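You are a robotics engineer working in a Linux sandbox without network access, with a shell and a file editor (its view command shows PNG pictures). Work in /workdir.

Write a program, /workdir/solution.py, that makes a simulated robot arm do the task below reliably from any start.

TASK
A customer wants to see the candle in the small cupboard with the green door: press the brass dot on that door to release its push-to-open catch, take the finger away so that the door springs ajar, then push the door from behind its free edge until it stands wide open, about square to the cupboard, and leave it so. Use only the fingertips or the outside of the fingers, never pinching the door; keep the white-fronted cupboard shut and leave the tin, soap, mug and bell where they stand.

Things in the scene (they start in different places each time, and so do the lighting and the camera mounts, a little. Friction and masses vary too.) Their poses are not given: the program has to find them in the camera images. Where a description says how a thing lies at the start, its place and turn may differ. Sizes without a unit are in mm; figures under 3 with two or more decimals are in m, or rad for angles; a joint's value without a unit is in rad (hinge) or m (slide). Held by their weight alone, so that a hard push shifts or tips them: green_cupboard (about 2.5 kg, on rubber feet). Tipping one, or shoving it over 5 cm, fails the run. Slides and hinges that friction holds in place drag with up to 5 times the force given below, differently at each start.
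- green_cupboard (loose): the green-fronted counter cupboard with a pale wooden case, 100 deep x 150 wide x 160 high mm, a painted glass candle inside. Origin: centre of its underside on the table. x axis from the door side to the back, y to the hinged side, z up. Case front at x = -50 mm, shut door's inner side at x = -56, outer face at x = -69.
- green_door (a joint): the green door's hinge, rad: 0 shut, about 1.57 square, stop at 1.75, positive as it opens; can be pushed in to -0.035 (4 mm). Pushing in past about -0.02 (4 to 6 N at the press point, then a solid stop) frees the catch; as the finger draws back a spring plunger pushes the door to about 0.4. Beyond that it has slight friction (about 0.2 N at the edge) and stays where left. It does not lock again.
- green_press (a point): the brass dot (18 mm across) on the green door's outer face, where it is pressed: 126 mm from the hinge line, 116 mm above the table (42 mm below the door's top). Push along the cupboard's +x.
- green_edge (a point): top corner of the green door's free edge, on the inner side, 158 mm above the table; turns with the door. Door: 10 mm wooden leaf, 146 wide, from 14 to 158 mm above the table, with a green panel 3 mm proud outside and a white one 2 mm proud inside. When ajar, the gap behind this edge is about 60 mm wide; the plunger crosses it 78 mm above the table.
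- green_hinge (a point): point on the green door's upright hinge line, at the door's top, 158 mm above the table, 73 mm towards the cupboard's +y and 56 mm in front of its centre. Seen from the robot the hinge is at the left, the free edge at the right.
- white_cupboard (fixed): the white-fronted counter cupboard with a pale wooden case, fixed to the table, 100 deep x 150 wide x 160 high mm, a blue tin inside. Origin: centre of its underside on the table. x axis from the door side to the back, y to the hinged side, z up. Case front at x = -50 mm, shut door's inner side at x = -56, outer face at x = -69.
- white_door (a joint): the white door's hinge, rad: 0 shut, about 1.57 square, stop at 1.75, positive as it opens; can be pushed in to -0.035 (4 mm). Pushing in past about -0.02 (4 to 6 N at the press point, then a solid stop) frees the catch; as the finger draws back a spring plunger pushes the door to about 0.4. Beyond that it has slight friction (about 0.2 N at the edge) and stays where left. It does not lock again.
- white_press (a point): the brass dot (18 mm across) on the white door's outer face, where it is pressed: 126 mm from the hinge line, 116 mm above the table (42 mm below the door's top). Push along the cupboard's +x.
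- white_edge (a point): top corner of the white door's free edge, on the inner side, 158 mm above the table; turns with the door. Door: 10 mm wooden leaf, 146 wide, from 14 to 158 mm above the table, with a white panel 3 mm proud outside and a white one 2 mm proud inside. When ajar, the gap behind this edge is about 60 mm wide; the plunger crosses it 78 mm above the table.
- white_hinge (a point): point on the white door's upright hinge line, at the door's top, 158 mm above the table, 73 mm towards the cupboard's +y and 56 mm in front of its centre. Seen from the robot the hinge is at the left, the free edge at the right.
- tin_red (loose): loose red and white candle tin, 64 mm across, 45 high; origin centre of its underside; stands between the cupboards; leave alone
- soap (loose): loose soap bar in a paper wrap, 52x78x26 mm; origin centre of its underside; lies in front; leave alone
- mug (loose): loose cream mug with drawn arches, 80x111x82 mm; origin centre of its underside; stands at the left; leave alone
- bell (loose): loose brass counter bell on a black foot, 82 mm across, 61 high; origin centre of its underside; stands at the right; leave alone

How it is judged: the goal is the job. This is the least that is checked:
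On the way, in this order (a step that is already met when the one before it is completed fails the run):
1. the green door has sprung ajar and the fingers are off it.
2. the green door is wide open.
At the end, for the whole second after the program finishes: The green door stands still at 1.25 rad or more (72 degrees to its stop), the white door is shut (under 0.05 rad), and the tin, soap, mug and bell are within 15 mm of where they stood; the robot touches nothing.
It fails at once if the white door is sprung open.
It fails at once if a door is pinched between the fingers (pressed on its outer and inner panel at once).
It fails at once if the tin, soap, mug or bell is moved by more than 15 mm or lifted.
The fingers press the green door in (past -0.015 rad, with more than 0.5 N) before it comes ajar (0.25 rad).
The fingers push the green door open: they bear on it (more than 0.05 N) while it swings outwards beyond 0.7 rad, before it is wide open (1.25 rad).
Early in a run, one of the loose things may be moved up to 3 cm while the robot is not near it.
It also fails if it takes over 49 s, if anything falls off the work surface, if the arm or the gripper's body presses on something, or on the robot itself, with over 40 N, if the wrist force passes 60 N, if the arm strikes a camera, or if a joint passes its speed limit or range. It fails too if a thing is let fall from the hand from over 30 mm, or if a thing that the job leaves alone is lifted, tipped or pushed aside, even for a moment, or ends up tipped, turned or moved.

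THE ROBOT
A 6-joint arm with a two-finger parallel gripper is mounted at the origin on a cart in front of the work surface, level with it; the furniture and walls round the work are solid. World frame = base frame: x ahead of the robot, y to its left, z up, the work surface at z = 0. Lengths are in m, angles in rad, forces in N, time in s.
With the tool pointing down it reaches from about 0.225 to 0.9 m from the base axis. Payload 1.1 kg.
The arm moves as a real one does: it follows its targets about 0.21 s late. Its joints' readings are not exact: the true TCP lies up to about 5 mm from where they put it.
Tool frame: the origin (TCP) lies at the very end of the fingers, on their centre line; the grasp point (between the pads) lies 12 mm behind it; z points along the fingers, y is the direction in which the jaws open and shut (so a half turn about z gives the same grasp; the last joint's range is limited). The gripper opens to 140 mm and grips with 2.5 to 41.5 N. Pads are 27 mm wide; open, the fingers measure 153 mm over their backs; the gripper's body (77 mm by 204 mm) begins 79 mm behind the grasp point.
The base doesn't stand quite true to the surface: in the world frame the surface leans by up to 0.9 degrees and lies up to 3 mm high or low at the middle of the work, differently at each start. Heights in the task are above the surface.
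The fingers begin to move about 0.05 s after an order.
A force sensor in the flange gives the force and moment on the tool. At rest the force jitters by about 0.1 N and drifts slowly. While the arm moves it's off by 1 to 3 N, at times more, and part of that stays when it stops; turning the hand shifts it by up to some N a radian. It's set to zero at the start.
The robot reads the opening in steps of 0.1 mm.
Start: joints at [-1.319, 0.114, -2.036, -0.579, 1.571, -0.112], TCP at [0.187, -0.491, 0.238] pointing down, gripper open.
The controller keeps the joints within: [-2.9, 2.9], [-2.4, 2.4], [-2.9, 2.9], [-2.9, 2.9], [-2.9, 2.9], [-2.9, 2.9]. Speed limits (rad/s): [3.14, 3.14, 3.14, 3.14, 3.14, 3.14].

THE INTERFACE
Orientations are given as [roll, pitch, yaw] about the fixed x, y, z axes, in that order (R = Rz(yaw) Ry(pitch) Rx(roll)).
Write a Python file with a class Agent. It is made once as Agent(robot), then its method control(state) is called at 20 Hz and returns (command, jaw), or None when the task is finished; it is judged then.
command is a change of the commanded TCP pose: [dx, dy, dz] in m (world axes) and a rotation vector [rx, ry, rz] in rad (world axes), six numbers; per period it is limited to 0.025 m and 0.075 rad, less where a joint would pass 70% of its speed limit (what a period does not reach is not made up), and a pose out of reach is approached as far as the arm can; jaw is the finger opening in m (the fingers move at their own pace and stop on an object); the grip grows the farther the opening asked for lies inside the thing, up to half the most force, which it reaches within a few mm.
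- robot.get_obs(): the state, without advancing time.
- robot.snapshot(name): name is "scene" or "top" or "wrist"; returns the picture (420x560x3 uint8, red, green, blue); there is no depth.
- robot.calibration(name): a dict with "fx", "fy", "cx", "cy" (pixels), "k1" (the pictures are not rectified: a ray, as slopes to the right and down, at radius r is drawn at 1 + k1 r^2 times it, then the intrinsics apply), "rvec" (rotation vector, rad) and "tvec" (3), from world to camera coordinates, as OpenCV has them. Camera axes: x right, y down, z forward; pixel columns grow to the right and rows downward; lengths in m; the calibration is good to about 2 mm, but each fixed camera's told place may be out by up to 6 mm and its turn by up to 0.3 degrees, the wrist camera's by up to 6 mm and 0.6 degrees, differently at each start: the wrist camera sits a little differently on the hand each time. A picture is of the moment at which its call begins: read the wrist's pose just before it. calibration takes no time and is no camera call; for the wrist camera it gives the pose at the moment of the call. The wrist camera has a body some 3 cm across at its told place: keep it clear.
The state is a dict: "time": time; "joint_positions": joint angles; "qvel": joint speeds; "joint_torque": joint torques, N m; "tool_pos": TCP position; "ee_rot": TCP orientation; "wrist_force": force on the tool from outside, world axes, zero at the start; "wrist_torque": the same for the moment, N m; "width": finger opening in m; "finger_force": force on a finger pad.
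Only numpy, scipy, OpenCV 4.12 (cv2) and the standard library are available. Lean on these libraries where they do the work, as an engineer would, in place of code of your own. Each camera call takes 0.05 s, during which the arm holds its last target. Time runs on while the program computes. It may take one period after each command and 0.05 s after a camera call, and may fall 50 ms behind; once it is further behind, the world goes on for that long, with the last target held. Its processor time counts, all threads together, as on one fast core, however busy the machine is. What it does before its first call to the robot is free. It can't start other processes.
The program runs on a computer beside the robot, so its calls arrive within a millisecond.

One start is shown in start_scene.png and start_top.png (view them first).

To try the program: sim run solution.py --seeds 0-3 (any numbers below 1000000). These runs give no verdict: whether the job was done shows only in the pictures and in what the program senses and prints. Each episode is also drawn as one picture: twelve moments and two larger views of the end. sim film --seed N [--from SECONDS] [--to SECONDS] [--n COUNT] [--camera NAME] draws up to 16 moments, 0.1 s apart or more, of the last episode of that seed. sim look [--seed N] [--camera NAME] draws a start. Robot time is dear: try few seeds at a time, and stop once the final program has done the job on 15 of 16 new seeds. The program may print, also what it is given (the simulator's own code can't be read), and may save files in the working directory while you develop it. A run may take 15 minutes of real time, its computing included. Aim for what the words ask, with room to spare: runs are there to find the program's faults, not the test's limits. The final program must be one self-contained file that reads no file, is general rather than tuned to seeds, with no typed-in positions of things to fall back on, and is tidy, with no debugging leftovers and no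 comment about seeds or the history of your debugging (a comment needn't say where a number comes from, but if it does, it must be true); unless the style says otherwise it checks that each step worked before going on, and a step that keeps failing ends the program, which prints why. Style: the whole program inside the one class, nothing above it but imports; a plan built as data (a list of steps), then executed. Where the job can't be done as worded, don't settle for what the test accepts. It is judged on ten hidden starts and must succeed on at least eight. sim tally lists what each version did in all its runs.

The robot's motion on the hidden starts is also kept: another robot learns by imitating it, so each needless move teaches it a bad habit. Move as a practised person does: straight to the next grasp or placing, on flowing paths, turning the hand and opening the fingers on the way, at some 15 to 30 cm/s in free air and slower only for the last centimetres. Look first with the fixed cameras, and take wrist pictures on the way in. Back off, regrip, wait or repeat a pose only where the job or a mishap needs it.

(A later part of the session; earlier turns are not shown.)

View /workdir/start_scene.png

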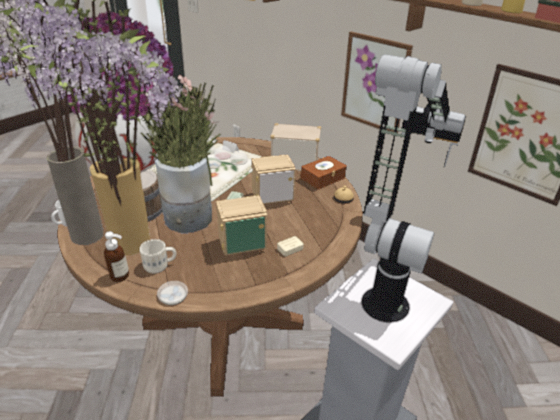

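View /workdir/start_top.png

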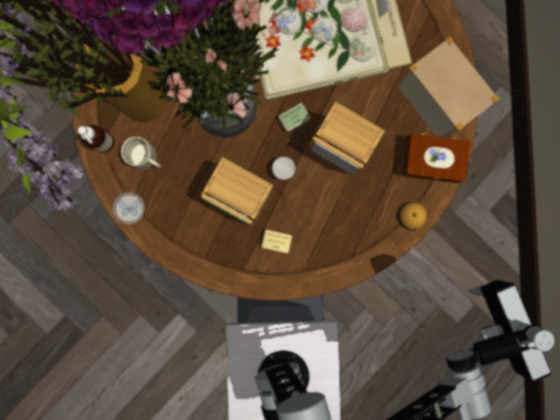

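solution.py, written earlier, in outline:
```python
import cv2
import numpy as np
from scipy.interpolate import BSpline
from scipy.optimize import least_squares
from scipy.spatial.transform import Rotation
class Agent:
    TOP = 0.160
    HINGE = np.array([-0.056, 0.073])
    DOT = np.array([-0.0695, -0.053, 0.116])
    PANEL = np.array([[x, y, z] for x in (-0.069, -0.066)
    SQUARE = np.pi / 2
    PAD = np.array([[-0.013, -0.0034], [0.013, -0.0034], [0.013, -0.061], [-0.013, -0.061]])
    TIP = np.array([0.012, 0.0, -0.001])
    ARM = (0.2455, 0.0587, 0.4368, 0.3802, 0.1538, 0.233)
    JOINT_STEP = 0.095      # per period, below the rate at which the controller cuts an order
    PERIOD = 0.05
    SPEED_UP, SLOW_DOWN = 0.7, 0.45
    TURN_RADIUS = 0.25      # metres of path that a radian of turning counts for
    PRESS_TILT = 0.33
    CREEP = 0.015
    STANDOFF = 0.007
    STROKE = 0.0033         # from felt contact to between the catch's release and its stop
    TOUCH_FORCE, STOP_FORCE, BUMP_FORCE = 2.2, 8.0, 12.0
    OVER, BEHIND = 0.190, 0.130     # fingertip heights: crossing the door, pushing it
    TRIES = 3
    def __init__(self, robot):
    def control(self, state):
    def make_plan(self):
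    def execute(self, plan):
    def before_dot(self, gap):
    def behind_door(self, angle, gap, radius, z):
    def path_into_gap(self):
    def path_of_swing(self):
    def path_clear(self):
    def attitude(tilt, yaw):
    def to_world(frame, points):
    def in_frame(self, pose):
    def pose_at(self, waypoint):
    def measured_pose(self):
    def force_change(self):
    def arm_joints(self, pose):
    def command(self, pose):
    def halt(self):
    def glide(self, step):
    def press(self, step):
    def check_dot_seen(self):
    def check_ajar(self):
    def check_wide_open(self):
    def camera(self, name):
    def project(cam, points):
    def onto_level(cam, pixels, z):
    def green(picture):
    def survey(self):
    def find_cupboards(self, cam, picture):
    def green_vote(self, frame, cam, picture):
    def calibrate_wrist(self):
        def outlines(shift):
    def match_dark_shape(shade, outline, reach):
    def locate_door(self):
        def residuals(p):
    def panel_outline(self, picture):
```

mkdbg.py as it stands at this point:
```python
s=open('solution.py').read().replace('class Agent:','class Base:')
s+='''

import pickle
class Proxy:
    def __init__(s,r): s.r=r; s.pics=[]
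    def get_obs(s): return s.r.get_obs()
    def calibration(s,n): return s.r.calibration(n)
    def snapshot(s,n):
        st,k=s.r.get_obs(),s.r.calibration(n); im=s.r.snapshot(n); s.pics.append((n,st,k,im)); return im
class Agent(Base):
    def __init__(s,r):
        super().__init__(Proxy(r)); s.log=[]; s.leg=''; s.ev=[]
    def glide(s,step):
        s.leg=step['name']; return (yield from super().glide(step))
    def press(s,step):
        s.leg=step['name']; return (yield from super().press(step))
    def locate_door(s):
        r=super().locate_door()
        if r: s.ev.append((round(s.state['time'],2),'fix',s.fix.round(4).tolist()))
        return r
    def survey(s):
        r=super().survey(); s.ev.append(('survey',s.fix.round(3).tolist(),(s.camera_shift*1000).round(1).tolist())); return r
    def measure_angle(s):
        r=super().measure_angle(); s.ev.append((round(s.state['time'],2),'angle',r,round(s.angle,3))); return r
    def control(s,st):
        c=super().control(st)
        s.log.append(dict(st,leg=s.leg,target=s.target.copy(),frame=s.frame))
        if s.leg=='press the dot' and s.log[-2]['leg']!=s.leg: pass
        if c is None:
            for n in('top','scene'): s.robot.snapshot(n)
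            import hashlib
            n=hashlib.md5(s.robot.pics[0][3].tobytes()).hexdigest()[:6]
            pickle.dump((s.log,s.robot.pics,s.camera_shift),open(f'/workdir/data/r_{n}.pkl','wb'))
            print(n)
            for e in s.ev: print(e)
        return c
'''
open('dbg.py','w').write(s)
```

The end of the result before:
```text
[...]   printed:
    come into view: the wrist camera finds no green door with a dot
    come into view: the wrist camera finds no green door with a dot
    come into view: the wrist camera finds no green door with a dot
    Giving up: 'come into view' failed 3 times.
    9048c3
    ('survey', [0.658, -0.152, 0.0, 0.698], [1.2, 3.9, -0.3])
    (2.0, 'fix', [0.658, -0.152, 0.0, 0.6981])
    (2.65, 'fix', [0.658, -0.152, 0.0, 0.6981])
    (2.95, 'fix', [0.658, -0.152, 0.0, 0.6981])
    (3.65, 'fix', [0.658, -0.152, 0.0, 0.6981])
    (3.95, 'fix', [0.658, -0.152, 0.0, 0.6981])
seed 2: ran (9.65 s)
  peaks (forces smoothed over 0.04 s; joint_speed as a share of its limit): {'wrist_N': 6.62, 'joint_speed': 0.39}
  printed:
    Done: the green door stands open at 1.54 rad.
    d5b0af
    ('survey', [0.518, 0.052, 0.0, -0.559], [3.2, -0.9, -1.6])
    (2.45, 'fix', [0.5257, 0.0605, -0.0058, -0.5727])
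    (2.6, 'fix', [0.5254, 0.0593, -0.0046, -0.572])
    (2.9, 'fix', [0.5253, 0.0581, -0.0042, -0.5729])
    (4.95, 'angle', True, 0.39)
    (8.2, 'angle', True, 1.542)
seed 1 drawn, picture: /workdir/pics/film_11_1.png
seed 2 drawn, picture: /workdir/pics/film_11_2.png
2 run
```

```bash
cd /workdir; cat > view.py <<'E'
import pickle,cv2,numpy as np,sys
from solution import Agent
ims=[]
for n in sys.argv[1:]:
    log,pics,sh=pickle.load(open(f'data/r_{n}.pkl','rb'))
    for p in [p for p in pics if p[0]=='wrist'][1:]:
        im=p[3][...,::-1].copy();cv2.drawContours(im,cv2.findContours(Agent.green(p[3]),cv2.RETR_LIST,1)[0],-1,(0,0,255),1);cv2.putText(im,f"{n} {p[1]['time']:.2f}",(5,410),0,.6,(255,255,255));ims.append(im)
while len(ims)%4: ims.append(ims[0]*0)
cv2.imwrite('m.png',np.vstack([np.hstack(ims[i:i+4]) for i in range(0,len(ims),4)]))
E
python3 view.py 9048c3 d5b0af
```

View /workdir/m.png

View /workdir/pics/film_11_2.png

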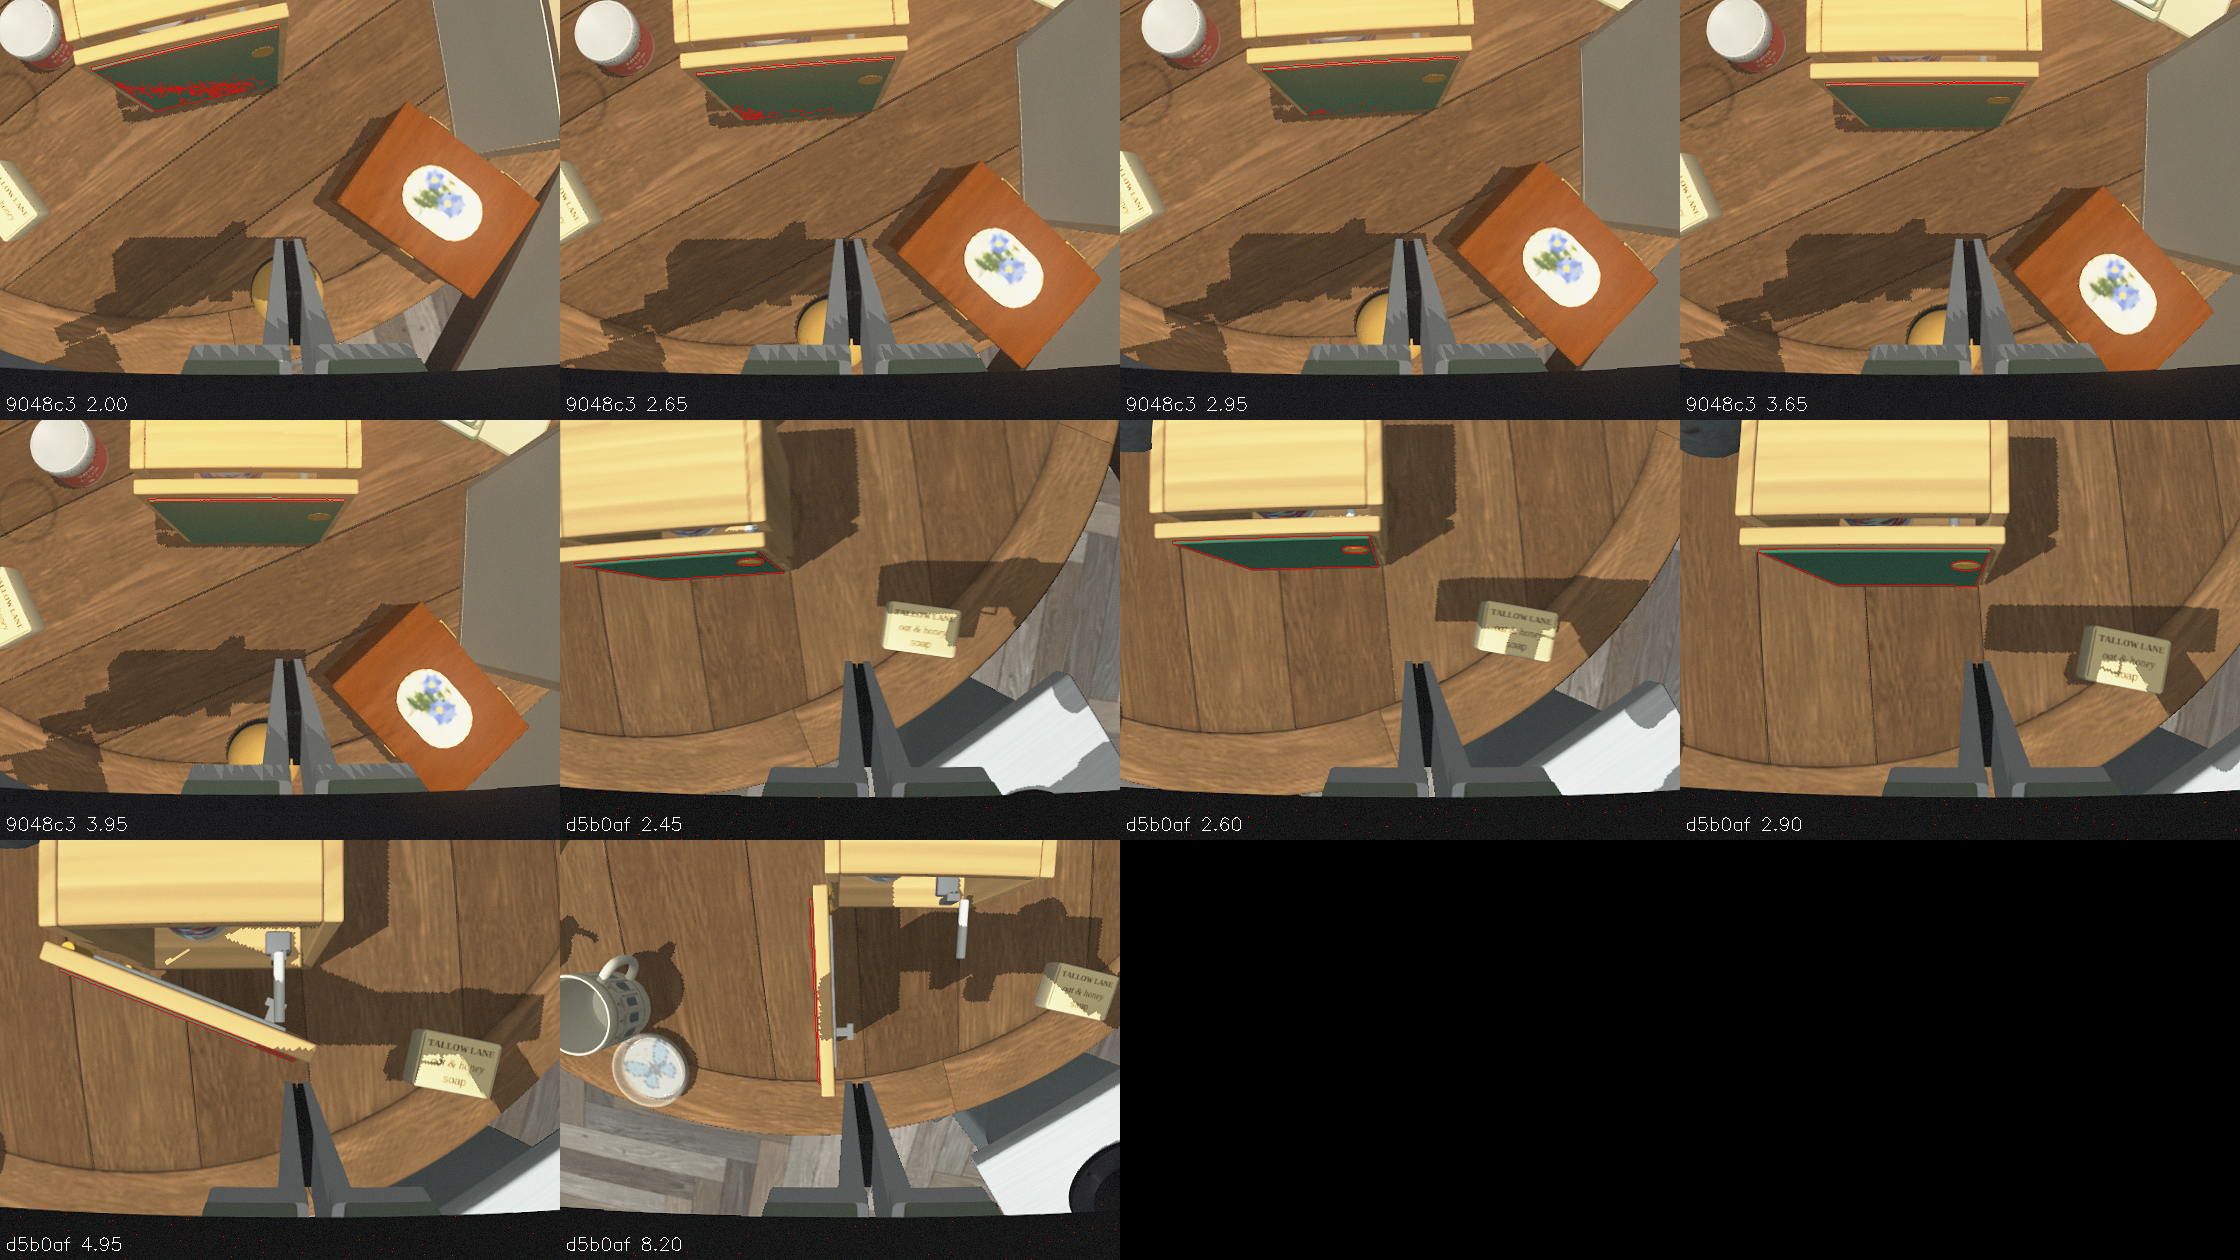

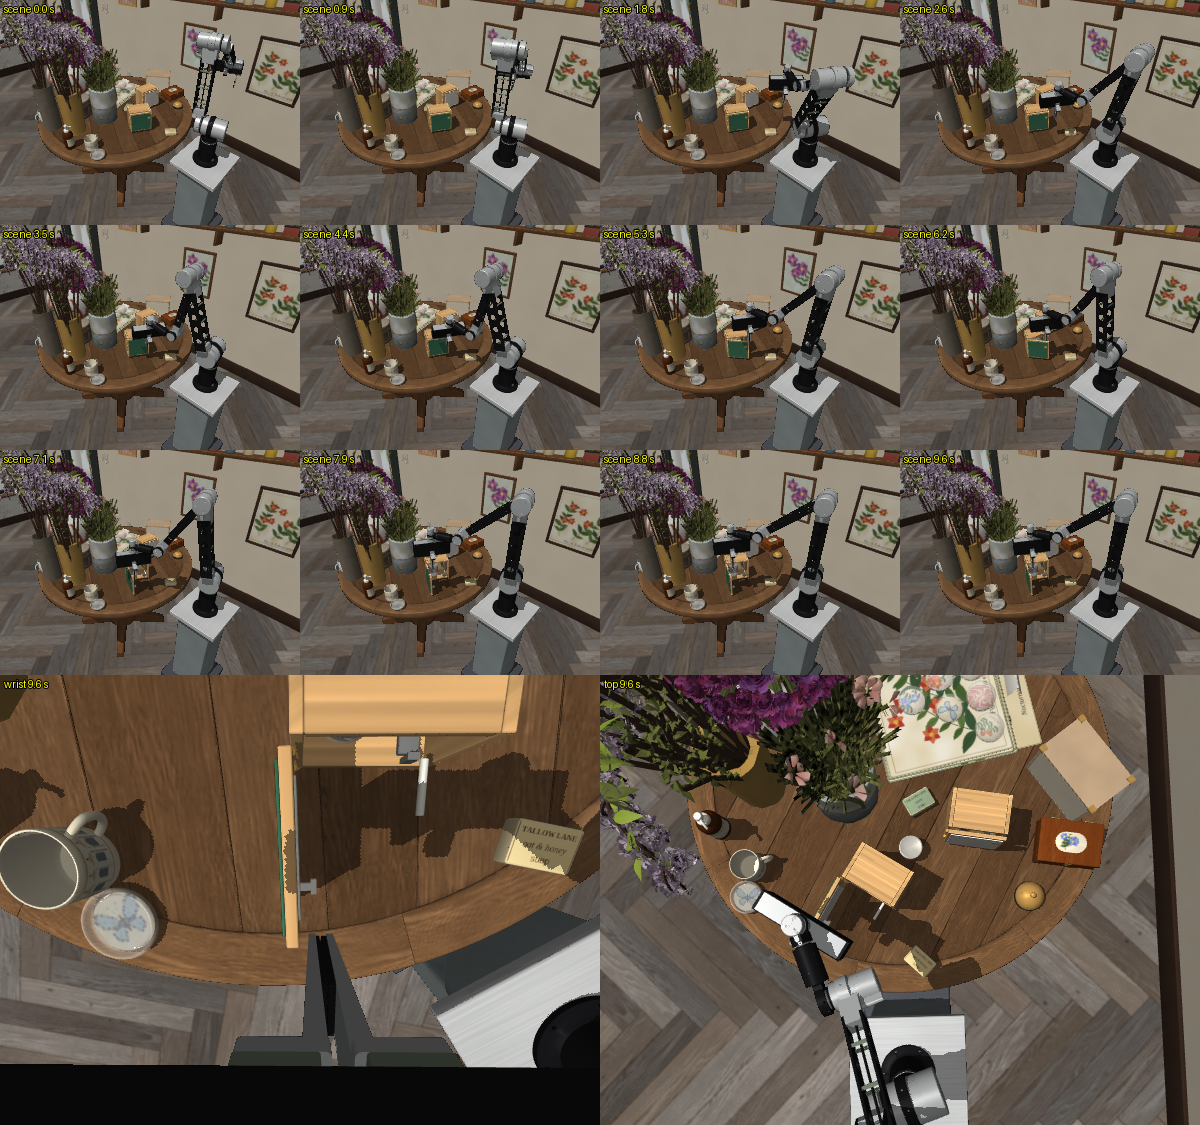

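```bash
cd /workdir; cat > col.py <<'E'
import pickle,cv2,numpy as np
log,pics,sh=pickle.load(open('data/r_9048c3.pkl','rb'));w=[p[3] for p in pics if p[0]=='wrist']
im=cv2.GaussianBlur(w[4],(3,3),.6)
for r in range(76,136,4):print(r,im[r,[170,250,300,318,335,342]].tolist())
print(im[300,278],im[365,230],im[350,230],im[400,200],im[100,500])
log,pics,sh=pickle.load(open('data/r_d5b0af.pkl','rb'));w2=[p[3] for p in pics if p[0]=='wrist']
print(w2[3][150,200],w2[3][145,285],w2[3][365,230],w2[5][150:200:10,252:260].tolist())
o=[]
for x in (w[1],w[4],w2[3],w2[5]):
    f=cv2.GaussianBlur(x,(3,3),.6).astype(float);o.append(np.clip(128+600*(f[...,1]-f[...,0])/(f[...,1]+10),0,255))
cv2.imwrite('m.png',np.vstack([np.hstack(o[:2]),np.hstack(o[2:])]))
E
python3 col.py
cat > pr.py <<'E'
import pickle,numpy as np,sys
from solution import Agent
from scipy.spatial.transform import Rotation as R
np.set_printoptions(precision=1,suppress=True,linewidth=200)
log,pics,sh=pickle.load(open(f'data/r_{sys.argv[1]}.pkl','rb'));a=Agent(None)
for l,m in zip(log[1:],log):
    if l['time']<float(sys.argv[2]):continue
    a.frame=log[-1]['frame'];a.state=l
    p=a.in_frame(a.measured_pose());print(round(l['time'],2),l['leg'][:12],p[:3]*1000,p[3].round(2),'cmd',a.in_frame(l['target'])[:3]*1000,'F',R.from_euler('z',-a.frame[3]).apply(l['wrist_force']),'v',round(np.linalg.norm(l['tool_pos']-m['tool_pos'])/(l['time']-m['time']),3))
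print(a.before_dot(0)*1000)
E
python3 pr.py d5b0af 2
```

View /workdir/m.png

```text
76 [[236, 199, 122], [209, 163, 104], [197, 154, 96], [200, 155, 96], [206, 161, 101], [208, 163, 101]]
80 [[131, 97, 63], [128, 109, 72], [128, 119, 81], [128, 117, 79], [128, 115, 77], [128, 111, 74]]
84 [[111, 162, 116], [107, 137, 97], [106, 129, 94], [106, 130, 94], [105, 132, 93], [106, 134, 97]]
88 [[79, 78, 57], [89, 83, 59], [90, 83, 58], [89, 82, 58], [87, 82, 57], [93, 87, 61]]
92 [[79, 82, 58], [86, 81, 57], [87, 83, 61], [87, 82, 59], [85, 81, 58], [131, 100, 66]]
96 [[72, 79, 56], [81, 80, 57], [83, 81, 57], [101, 88, 55], [82, 80, 57], [128, 99, 64]]
100 [[72, 78, 57], [77, 79, 56], [79, 81, 58], [118, 89, 47], [104, 90, 61], [152, 114, 74]]
104 [[71, 78, 58], [76, 78, 57], [78, 81, 58], [85, 80, 54], [122, 96, 62], [148, 110, 71]]
108 [[75, 79, 58], [73, 78, 56], [73, 78, 56], [75, 79, 58], [131, 99, 65], [148, 106, 71]]
112 [[113, 88, 58], [69, 77, 56], [72, 77, 56], [69, 76, 55], [150, 110, 72], [151, 111, 72]]
116 [[141, 102, 68], [67, 77, 56], [68, 77, 55], [68, 76, 55], [138, 102, 66], [113, 84, 58]]
120 [[127, 93, 62], [64, 75, 55], [67, 76, 58], [70, 77, 57], [128, 92, 61], [143, 105, 71]]
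124 [[93, 70, 48], [64, 76, 56], [63, 74, 54], [66, 75, 54], [140, 101, 68], [133, 96, 64]]
128 [[89, 68, 47], [92, 70, 48], [96, 73, 51], [134, 97, 64], [135, 96, 63], [126, 93, 60]]
132 [[136, 99, 67], [151, 112, 73], [121, 88, 58], [131, 95, 63], [125, 93, 59], [131, 95, 64]]
[125 126 121] [77 85 71] [103 106 102] [25 27 29] [128 120 102]
[41 68 54] [130 101  54] [64 73 65] [[[126, 100, 65], [99, 121, 91], [81, 156, 118], [66, 142, 107], [123, 138, 99], [211, 175, 119], [172, 137, 87], [155, 125, 83]], [[139, 102, 69], [125, 112, 77], [74, 152, 115], [76, 152, 113], [72, 123, 90], [168, 143, 97], [244, 202, 130], [154, 125, 83]], [[144, 106, 74], [132, 105, 69], [97, 125, 89], [83, 163, 122], [69, 142, 108], [132, 136, 96], [229, 184, 118], [234, 196, 127]], [[139, 105, 72], [139, 102, 70], [116, 115, 83], [79, 158, 120], [80, 155, 119], [73, 123, 93], [188, 158, 105], [250, 216, 139]], [[150, 112, 78], [155, 117, 80], [138, 111, 75], [79, 130, 95], [83, 162, 118], [68, 137, 104], [87, 110, 82], [138, 110, 73]]]
2.0 come into vi [-118.9 -244.5  216.5] 0.14 cmd [-140.  -178.   205.9] F [-1.8  0.7 -0.1] v 0.277
2.05 come into vi [-122.7 -231.3  215.1] 0.14 cmd [-143.5 -164.6  203.6] F [ 0.4 -0.2  0.4] v 0.277
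2.1 come into vi [-126.5 -218.1  213.4] 0.15 cmd [-146.8 -151.3  201. ] F [-0.1  0.8 -0.3] v 0.277
2.15 come into vi [-130.2 -204.8  211.6] 0.16 cmd [-150.  -137.9  198.2] F [-0.4  0.1  0.1] v 0.278
2.2 come into vi [-133.8 -191.6  209.6] 0.16 cmd [-152.9 -124.6  195. ] F [-1.2  1.  -0.4] v 0.278
2.25 come into vi [-137.3 -178.3  207.4] 0.17 cmd [-155.5 -111.3  191.4] F [-1.1 -0.4  0.6] v 0.277
2.3 come into vi [-140.6 -165.1  205.1] 0.18 cmd [-157.6  -98.2  187.1] F [0.2 0.9 0.5] v 0.277
2.35 come into vi [-143.9 -151.8  202.5] 0.18 cmd [-158.8  -86.2  182.2] F [-0.5  1.3  0.7] v 0.278
2.4 come into vi [-147.1 -138.8  199.3] 0.19 cmd [-158.9  -75.7  176.4] F [-1.4  0.7  1. ] v 0.277
2.45 come into vi [-150.2 -125.9  195.6] 0.2 cmd [-155.3  -62.7  164.5] F [-1.   0.6  0.2] v 0.274
2.55 come into vi [-154.4 -102.   187.3] 0.22 cmd [-152.   -57.4  157.4] F [-1.4  0.8  0.8] v 0.256
2.6 close in [-155.5  -92.4  183.1] 0.22 cmd [-143.3  -56.9  146. ] F [-0.7  0.8  1.1] v 0.21
2.7 close in [-154.3  -75.2  172.7] 0.24 cmd [-137.2  -56.2  139.1] F [-0.8  1.1  0.6] v 0.202
2.75 close in [-152.8  -69.2  167. ] 0.25 cmd [-130.8  -55.3  132.7] F [-2.   2.3 -0.4] v 0.168
2.8 close in [-149.1  -64.3  161.7] 0.26 cmd [-124.   -54.5  126.7] F [-1.5  1.1 -0. ] v 0.162
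2.85 close in [-144.7  -60.9  155.5] 0.28 cmd [-116.7  -53.7  121.4] F [-2.   1.3  0.5] v 0.167
2.9 close in [-140.   -58.5  148.6] 0.28 cmd [-106.3  -53.2  115.9] F [-2.3  1.6  0.1] v 0.172
3.0 close in [-130.3  -56.   135.2] 0.3 cmd [-100.6  -53.1  113.8] F [-0.5  0.9  0.8] v 0.168
3.05 close in [-125.8  -55.5  129.7] 0.3 cmd [-95.9 -53.  112.5] F [-1.   0.2  0.4] v 0.143
3.1 close in [-120.2  -54.8  125.5] 0.31 cmd [-92.2 -53.  111.7] F [-1.   1.4  0. ] v 0.14
3.15 close in [-114.4  -54.3  121.8] 0.32 cmd [-89.6 -53.  111.4] F [-0.1  1.3  1. ] v 0.138
3.2 close in [-108.9  -53.9  118.8] 0.32 cmd [-88.1 -53.  111.2] F [-1.1  0.6  0.5] v 0.126
3.25 close in [-103.9  -53.8  116.5] 0.32 cmd [-87.6 -53.  111.2] F [-0.7  0.7  0.4] v 0.11
3.3 press the do [-99.6 -53.6 114.9] 0.33 cmd [-86.8 -53.  111.2] F [-0.3  0.6  0.6] v 0.092
3.35 press the do [-95.9 -53.5 113.9] 0.33 cmd [-86.1 -53.  111.2] F [0.2 1.1 0.7] v 0.076
3.4 press the do [-93.  -53.5 113.5] 0.33 cmd [-85.3 -53.  111.2] F [-0.5  1.3  0.4] v 0.06
3.45 press the do [-90.7 -53.5 113.2] 0.33 cmd [-84.6 -53.  111.2] F [-1.2  1.1  0.3] v 0.046
3.5 press the do [-88.9 -53.4 113. ] 0.33 cmd [-83.8 -53.  111.2] F [-0.7  0.6  0.8] v 0.035
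3.55 press the do [-87.6 -53.4 112.9] 0.33 cmd [-83.1 -53.  111.2] F [-0.7  1.   0.8] v 0.028
3.6 press the do [-86.4 -53.4 112.8] 0.33 cmd [-82.3 -53.  111.2] F [-0.7  0.9  1.2] v 0.024
3.65 press the do [-85.3 -53.4 112.7] 0.33 cmd [-81.6 -53.  111.2] F [-0.8  0.8  0.6] v 0.021
3.7 press the do [-84.4 -53.4 112.5] 0.33 cmd [-80.8 -53.  111.2] F [-0.9  0.8  0.8] v 0.019
3.75 press the do [-83.5 -53.4 112.4] 0.33 cmd [-80.1 -53.  111.2] F [-1.5  0.8  1. ] v 0.018
3.8 press the do [-82.7 -53.4 112.4] 0.33 cmd [-79.3 -53.  111.2] F [-1.2  1.2  1.3] v 0.017
3.85 press the do [-81.8 -53.4 112.3] 0.33 cmd [-78.6 -53.  111.2] F [-1.4  1.1  1.4] v 0.017
3.9 press the do [-81.  -53.4 112.3] 0.33 cmd [-77.8 -53.  111.2] F [-1.2  1.1  1. ] v 0.017
3.95 press the do [-80.3 -53.3 112.3] 0.33 cmd [-77.1 -53.  111.2] F [-3.4  0.6  2.1] v 0.014
4.0 press the do [-80.  -53.3 112.1] 0.33 cmd [-76.3 -53.  111.2] F [-6.   0.4  4.7] v 0.007
4.05 press the do [-79.4 -53.4 112.1] 0.33 cmd [-76.  -53.  111.2] F [-5.3 -0.   4.7] v 0.012
4.1 press the do [-78.6 -53.4 112. ] 0.33 cmd [-76.  -53.  111.2] F [-5.5 -0.3  4.9] v 0.015
4.15 press the do [-77.8 -53.5 112. ] 0.33 cmd [-76.  -53.  111.2] F [-4.9 -0.2  3.8] v 0.016
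4.2 let the door [-77.1 -53.5 112. ] 0.33 cmd [-77.7 -53.  111.2] F [-5.3 -0.3  4.2] v 0.014
4.25 let the door [-76.6 -53.5 112. ] 0.33 cmd [-81.2 -53.  111.2] F [-5.1 -0.2  3.9] v 0.011
4.3 let the door [-76.3 -53.5 111.9] 0.33 cmd [-86.5 -53.  111.4] F [-4.5 -0.3  4.3] v 0.005
4.35 let the door [-76.6 -53.5 111.7] 0.33 cmd [-93.5 -53.  111.9] F [-3.7  0.9  3.5] v 0.006
4.4 let the door [-77.3 -53.5 111.7] 0.33 cmd [-102.2  -53.   112.9] F [-2.6  1.2  3.3] v 0.014
4.45 let the door [-79.5 -53.3 111.7] 0.32 cmd [-111.   -53.   114.6] F [-2.5  2.4  2.4] v 0.046
4.5 let the door [-83.8 -53.2 111.8] 0.32 cmd [-119.6  -53.   117.1] F [-3.2  3.1  1.5] v 0.085
4.55 let the door [-89.6 -53.3 112.1] 0.31 cmd [-127.9  -53.   120.6] F [-1.5  2.5 -0. ] v 0.116
4.6 let the door [-96.4 -53.4 112.8] 0.3 cmd [-135.5  -53.   125.4] F [-0.6  1.8 -0.1] v 0.136
4.65 let the door [-103.7  -53.5  114.2] 0.28 cmd [-142.   -53.   131.6] F [-0.4  0.8  0.3] v 0.148
4.7 let the door [-111.2  -53.6  116.4] 0.27 cmd [-147.   -53.   139.1] F [0.1 0.8 0.4] v 0.156
4.75 let the door [-118.7  -53.6  119.4] 0.25 cmd [-150.3  -53.   147.4] F [-0.4  1.2 -0.3] v 0.161
4.8 let the door [-125.9  -53.6  123.3] 0.23 cmd [-152.   -53.   156.3] F [-0.4  1.9 -0.4] v 0.165
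4.85 let the door [-132.8  -54.   128.1] 0.21 cmd [-152.5  -53.   164.4] F [-0.9  1.6 -1. ] v 0.167
4.9 let the door [-138.3  -54.   134.1] 0.2 cmd [-152.5  -53.   165. ] F [-0.8  0.6 -0.7] v 0.163
4.95 reach behind [-142.3  -53.9  141.2] 0.18 cmd [-149.8  -53.2  177.4] F [-0.9  1.  -0.9] v 0.164
5.05 reach behind [-146.8  -52.8  155.4] 0.16 cmd [-145.   -53.4  183.7] F [-1.1  0.6  0.5] v 0.149
5.1 reach behind [-148.5  -52.9  160.1] 0.15 cmd [-138.5  -53.8  188.3] F [-0.1  0.9 -1.2] v 0.101
5.15 reach behind [-149.3  -53.4  164.8] 0.14 cmd [-131.   -54.2  191.2] F [-1.2  0.3 -0.8] v 0.094
5.2 reach behind [-148.   -53.6  170.4] 0.12 cmd [-123.2  -54.6  192.7] F [-1.3  0.9 -1.1] v 0.116
5.25 reach behind [-144.8  -53.5  176.4] 0.11 cmd [-115.2  -55.1  193.2] F [-0.9  1.6 -0. ] v 0.136
5.3 reach behind [-140.1  -53.5  181.8] 0.1 cmd [-107.3  -55.5  192.8] F [-1.6  1.3 -0.3] v 0.142
5.35 reach behind [-134.4  -53.7  186. ] 0.09 cmd [-99.4 -55.9 191.5] F [-1.6  1.1  0.2] v 0.142
5.4 reach behind [-128.   -54.   189.2] 0.08 cmd [-91.8 -56.3 189. ] F [-1.5  1.8  0.7] v 0.143
5.45 reach behind [-121.1  -54.4  191.2] 0.07 cmd [-85.  -56.7 184.9] F [-0.9  0.6 -0. ] v 0.145
5.5 reach behind [-113.9  -54.8  192.1] 0.06 cmd [-80.2 -57.  178.5] F [-1.6  0.4  0.3] v 0.146
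5.55 reach behind [-106.5  -55.3  191.8] 0.05 cmd [-77.7 -57.1 171. ] F [-1.1  0.7  0.8] v 0.147
5.6 reach behind [-99.3 -55.7 190.3] 0.04 cmd [-76.6 -57.2 163. ] F [-0.9  1.7  0.9] v 0.148
5.65 reach behind [-93.  -56.2 187.1] 0.03 cmd [-76.1 -57.2 155.1] F [-0.5  1.3  0.3] v 0.142
5.7 reach behind [-87.8 -56.7 182.4] 0.02 cmd [-75.9 -57.2 147.7] F [0.4 1.3 1. ] v 0.14
5.75 reach behind [-83.7 -57.  176.7] 0.02 cmd [-75.9 -57.2 141.5] F [0.2 0.8 0.4] v 0.141
5.8 reach behind [-80.6 -57.  170.3] 0.01 cmd [-75.9 -57.2 136.4] F [-0.   1.   0.4] v 0.141
5.85 reach behind [-78.3 -57.  163.7] 0.01 cmd [-75.9 -57.2 134. ] F [-0.   0.5  0.5] v 0.14
5.9 swing the do [-77.  -57.1 156.9] 0.01 cmd [-80.5 -54.  132.7] F [-0.2  0.8  0.3] v 0.139
5.95 swing the do [-76.4 -57.3 150.5] 0.0 cmd [-86.7 -50.1 131.4] F [-0.2  0.9 -0.7] v 0.129
6.0 swing the do [-76.5 -57.4 145.1] 0.0 cmd [-93.7 -46.3 130.5] F [-0.1  0.8 -0.3] v 0.108
6.05 swing the do [-77.5 -56.8 141. ] 0.0 cmd [-100.9  -42.8  130.1] F [-0.6  0.4  0.4] v 0.085
6.1 swing the do [-80. -55. 138.] 0.0 cmd [-108.2  -39.5  130. ] F [ 0.1  0.7 -0.5] v 0.085
6.15 swing the do [-84.  -52.5 135.8] 0.0 cmd [-115.4  -35.9  130. ] F [ 0.   1.4 -0.3] v 0.105
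6.2 swing the do [-89.  -49.5 134.4] 0.0 cmd [-122.3  -31.9  130. ] F [1.6 0.2 0.7] v 0.121
6.25 swing the do [-94.9 -46.2 133.2] 0.0 cmd [-128.9  -27.5  130. ] F [ 1.5 -0.7  1. ] v 0.136
6.3 swing the do [-101.3  -42.8  132.4] 0.0 cmd [-135.2  -22.5  130. ] F [2.2 0.1 0.8] v 0.147
6.35 swing the do [-107.9  -39.   132. ] 0.0 cmd [-141.2  -17.2  130. ] F [0.3 1.1 1. ] v 0.152
6.4 swing the do [-114.4  -35.   131.9] 0.0 cmd [-146.8  -11.5  130. ] F [1.1 0.3 0.5] v 0.153
6.45 swing the do [-121.   -30.8  131.8] 0.0 cmd [-152.    -5.4  130. ] F [1.4 0.7 0.7] v 0.156
6.5 swing the do [-127.4  -26.2  131.6] 0.0 cmd [-156.8    1.   130. ] F [ 1.5 -0.1  0.3] v 0.157
6.55 swing the do [-133.5  -21.3  131.5] 0.0 cmd [-161.1    7.7  130. ] F [ 1.9  0.7 -0.2] v 0.157
6.6 swing the do [-139.5  -16.2  131.5] 0.0 cmd [-165.    14.7  130. ] F [ 1.3 -0.6  0. ] v 0.157
6.65 swing the do [-145.3  -10.9  131.4] 0.0 cmd [-168.4   21.9  130. ] F [ 1.1 -0.3 -0.8] v 0.158
6.7 swing the do [-150.5   -5.   131.4] 0.0 cmd [-171.4   29.3  130. ] F [ 0.9  0.4 -0.6] v 0.157
6.75 swing the do [-155.3    1.2  131.4] 0.0 cmd [-173.9   36.9  130. ] F [1.1 0.7 0.2] v 0.157
6.8 swing the do [-159.6    7.7  131.3] 0.0 cmd [-175.8   44.1  130. ] F [ 1.3  0.8 -0.2] v 0.157
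6.85 swing the do [-163.4   14.5  131.3] 0.0 cmd [-177.3   50.1  130. ] F [1.  0.2 0.5] v 0.157
6.9 swing the do [-166.8   21.6  131.3] 0.0 cmd [-178.3   55.1  130. ] F [ 0.3 -0.6  0.2] v 0.156
6.95 swing the do [-169.7   28.6  131.3] 0.0 cmd [-179.1   59.   130. ] F [0.5 0.2 0.5] v 0.152
7.0 swing the do [-172.1   35.4  131.3] 0.0 cmd [-179.6   61.7  130. ] F [ 1.  -0.1  0.4] v 0.143
7.05 swing the do [-174.1   41.7  131.2] 0.0 cmd [-179.9   63.4  130. ] F [0.  0.4 0.2] v 0.131
7.1 swing the do [-175.5   47.2  131.1] 0.0 cmd [-180.   64.  130.] F [0.  0.2 0.6] v 0.116
7.15 lift clear [-176.7   51.9  131. ] 0.0 cmd [-180.    62.9  132.5] F [0.7 1.  0.8] v 0.097
7.2 lift clear [-177.6   55.6  130.9] 0.0 cmd [-180.    61.5  136.8] F [-0.3  0.2  0.2] v 0.076
7.25 lift clear [-178.4   58.1  130.9] 0.0 cmd [-180.    60.2  142.9] F [-0.4  0.1 -0.1] v 0.052
7.3 lift clear [-179.    59.3  131.3] 0.0 cmd [-180.    59.   150.8] F [ 0.   0.6 -0.2] v 0.029
7.35 lift clear [-179.6   59.5  132.5] -0.0 cmd [-180.    58.   159.8] F [-1.1  1.  -1.3] v 0.027
7.4 lift clear [-179.9   59.3  135.5] -0.0 cmd [-180.    57.3  168.7] F [-0.5  1.1 -1.1] v 0.06
7.45 lift clear [-180.1   59.   140.3] -0.0 cmd [-180.    56.8  177.7] F [-0.2  0.8 -1.2] v 0.097
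7.5 lift clear [-180.3   58.7  146.6] -0.0 cmd [-180.    56.5  186.7] F [-0.3  1.3 -1. ] v 0.126
7.55 lift clear [-180.4   58.4  153.9] -0.0 cmd [-180.    56.3  194.8] F [-0.3  0.8 -0.2] v 0.147
7.6 lift clear [-180.3   58.   161.9] 0.0 cmd [-180.    56.1  201.7] F [0.1 1.  0. ] v 0.16
7.65 lift clear [-180.2   57.7  170.3] 0.0 cmd [-180.    56.1  207.5] F [-0.2  0.5 -0.5] v 0.167
7.7 lift clear [-180.1   57.4  178.7] 0.0 cmd [-180.    56.   212.2] F [-0.3  1.4 -0.8] v 0.168
7.75 lift clear [-180.    57.2  186.7] 0.0 cmd [-180.    56.   215.7] F [-0.3  1.  -0.9] v 0.161
7.8 lift clear [-180.    57.1  194.1] 0.0 cmd [-180.    56.   218.1] F [-0.8  0.8  0.1] v 0.148
7.85 lift clear [-180.    56.9  200.6] 0.0 cmd [-180.    56.   219.4] F [-0.8  0.  -0.2] v 0.131
7.9 lift clear [-180.    56.8  206.2] 0.0 cmd [-180.    56.   219.9] F [-0.8 -0.3 -0.1] v 0.111
7.95 lift clear [-180.    56.6  210.7] 0.0 cmd [-180.   56.  220.] F [-0.8  0.3  0.3] v 0.091
8.0 lift clear [-180.    56.5  214.1] 0.0 cmd [-180.   56.  220.] F [-0.1  1.   0.5] v 0.068
8.05 lift clear [-180.    56.3  216.5] 0.0 cmd [-180.   56.  220.] F [-0.5  1.7  0.4] v 0.047
8.1 lift clear [-180.    56.1  217.9] 0.0 cmd [-180.   56.  220.] F [-0.2  1.1  0.8] v 0.029
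8.15 lift clear [-179.9   55.9  218.7] 0.0 cmd [-180.   56.  220.] F [-0.3  1.   0.1] v 0.017
8.2 lift clear [-179.9   55.7  219.2] 0.0 cmd [-180.   56.  220.] F [-0.4  1.1 -0.1] v 0.01
[-80.5 -53.  111.2 330. ]
[ WARN:0@0.053] global loadsave.cpp:1063 imwrite_ Unsupported depth image for selected encoder is fallbacked to CV_8U.
```

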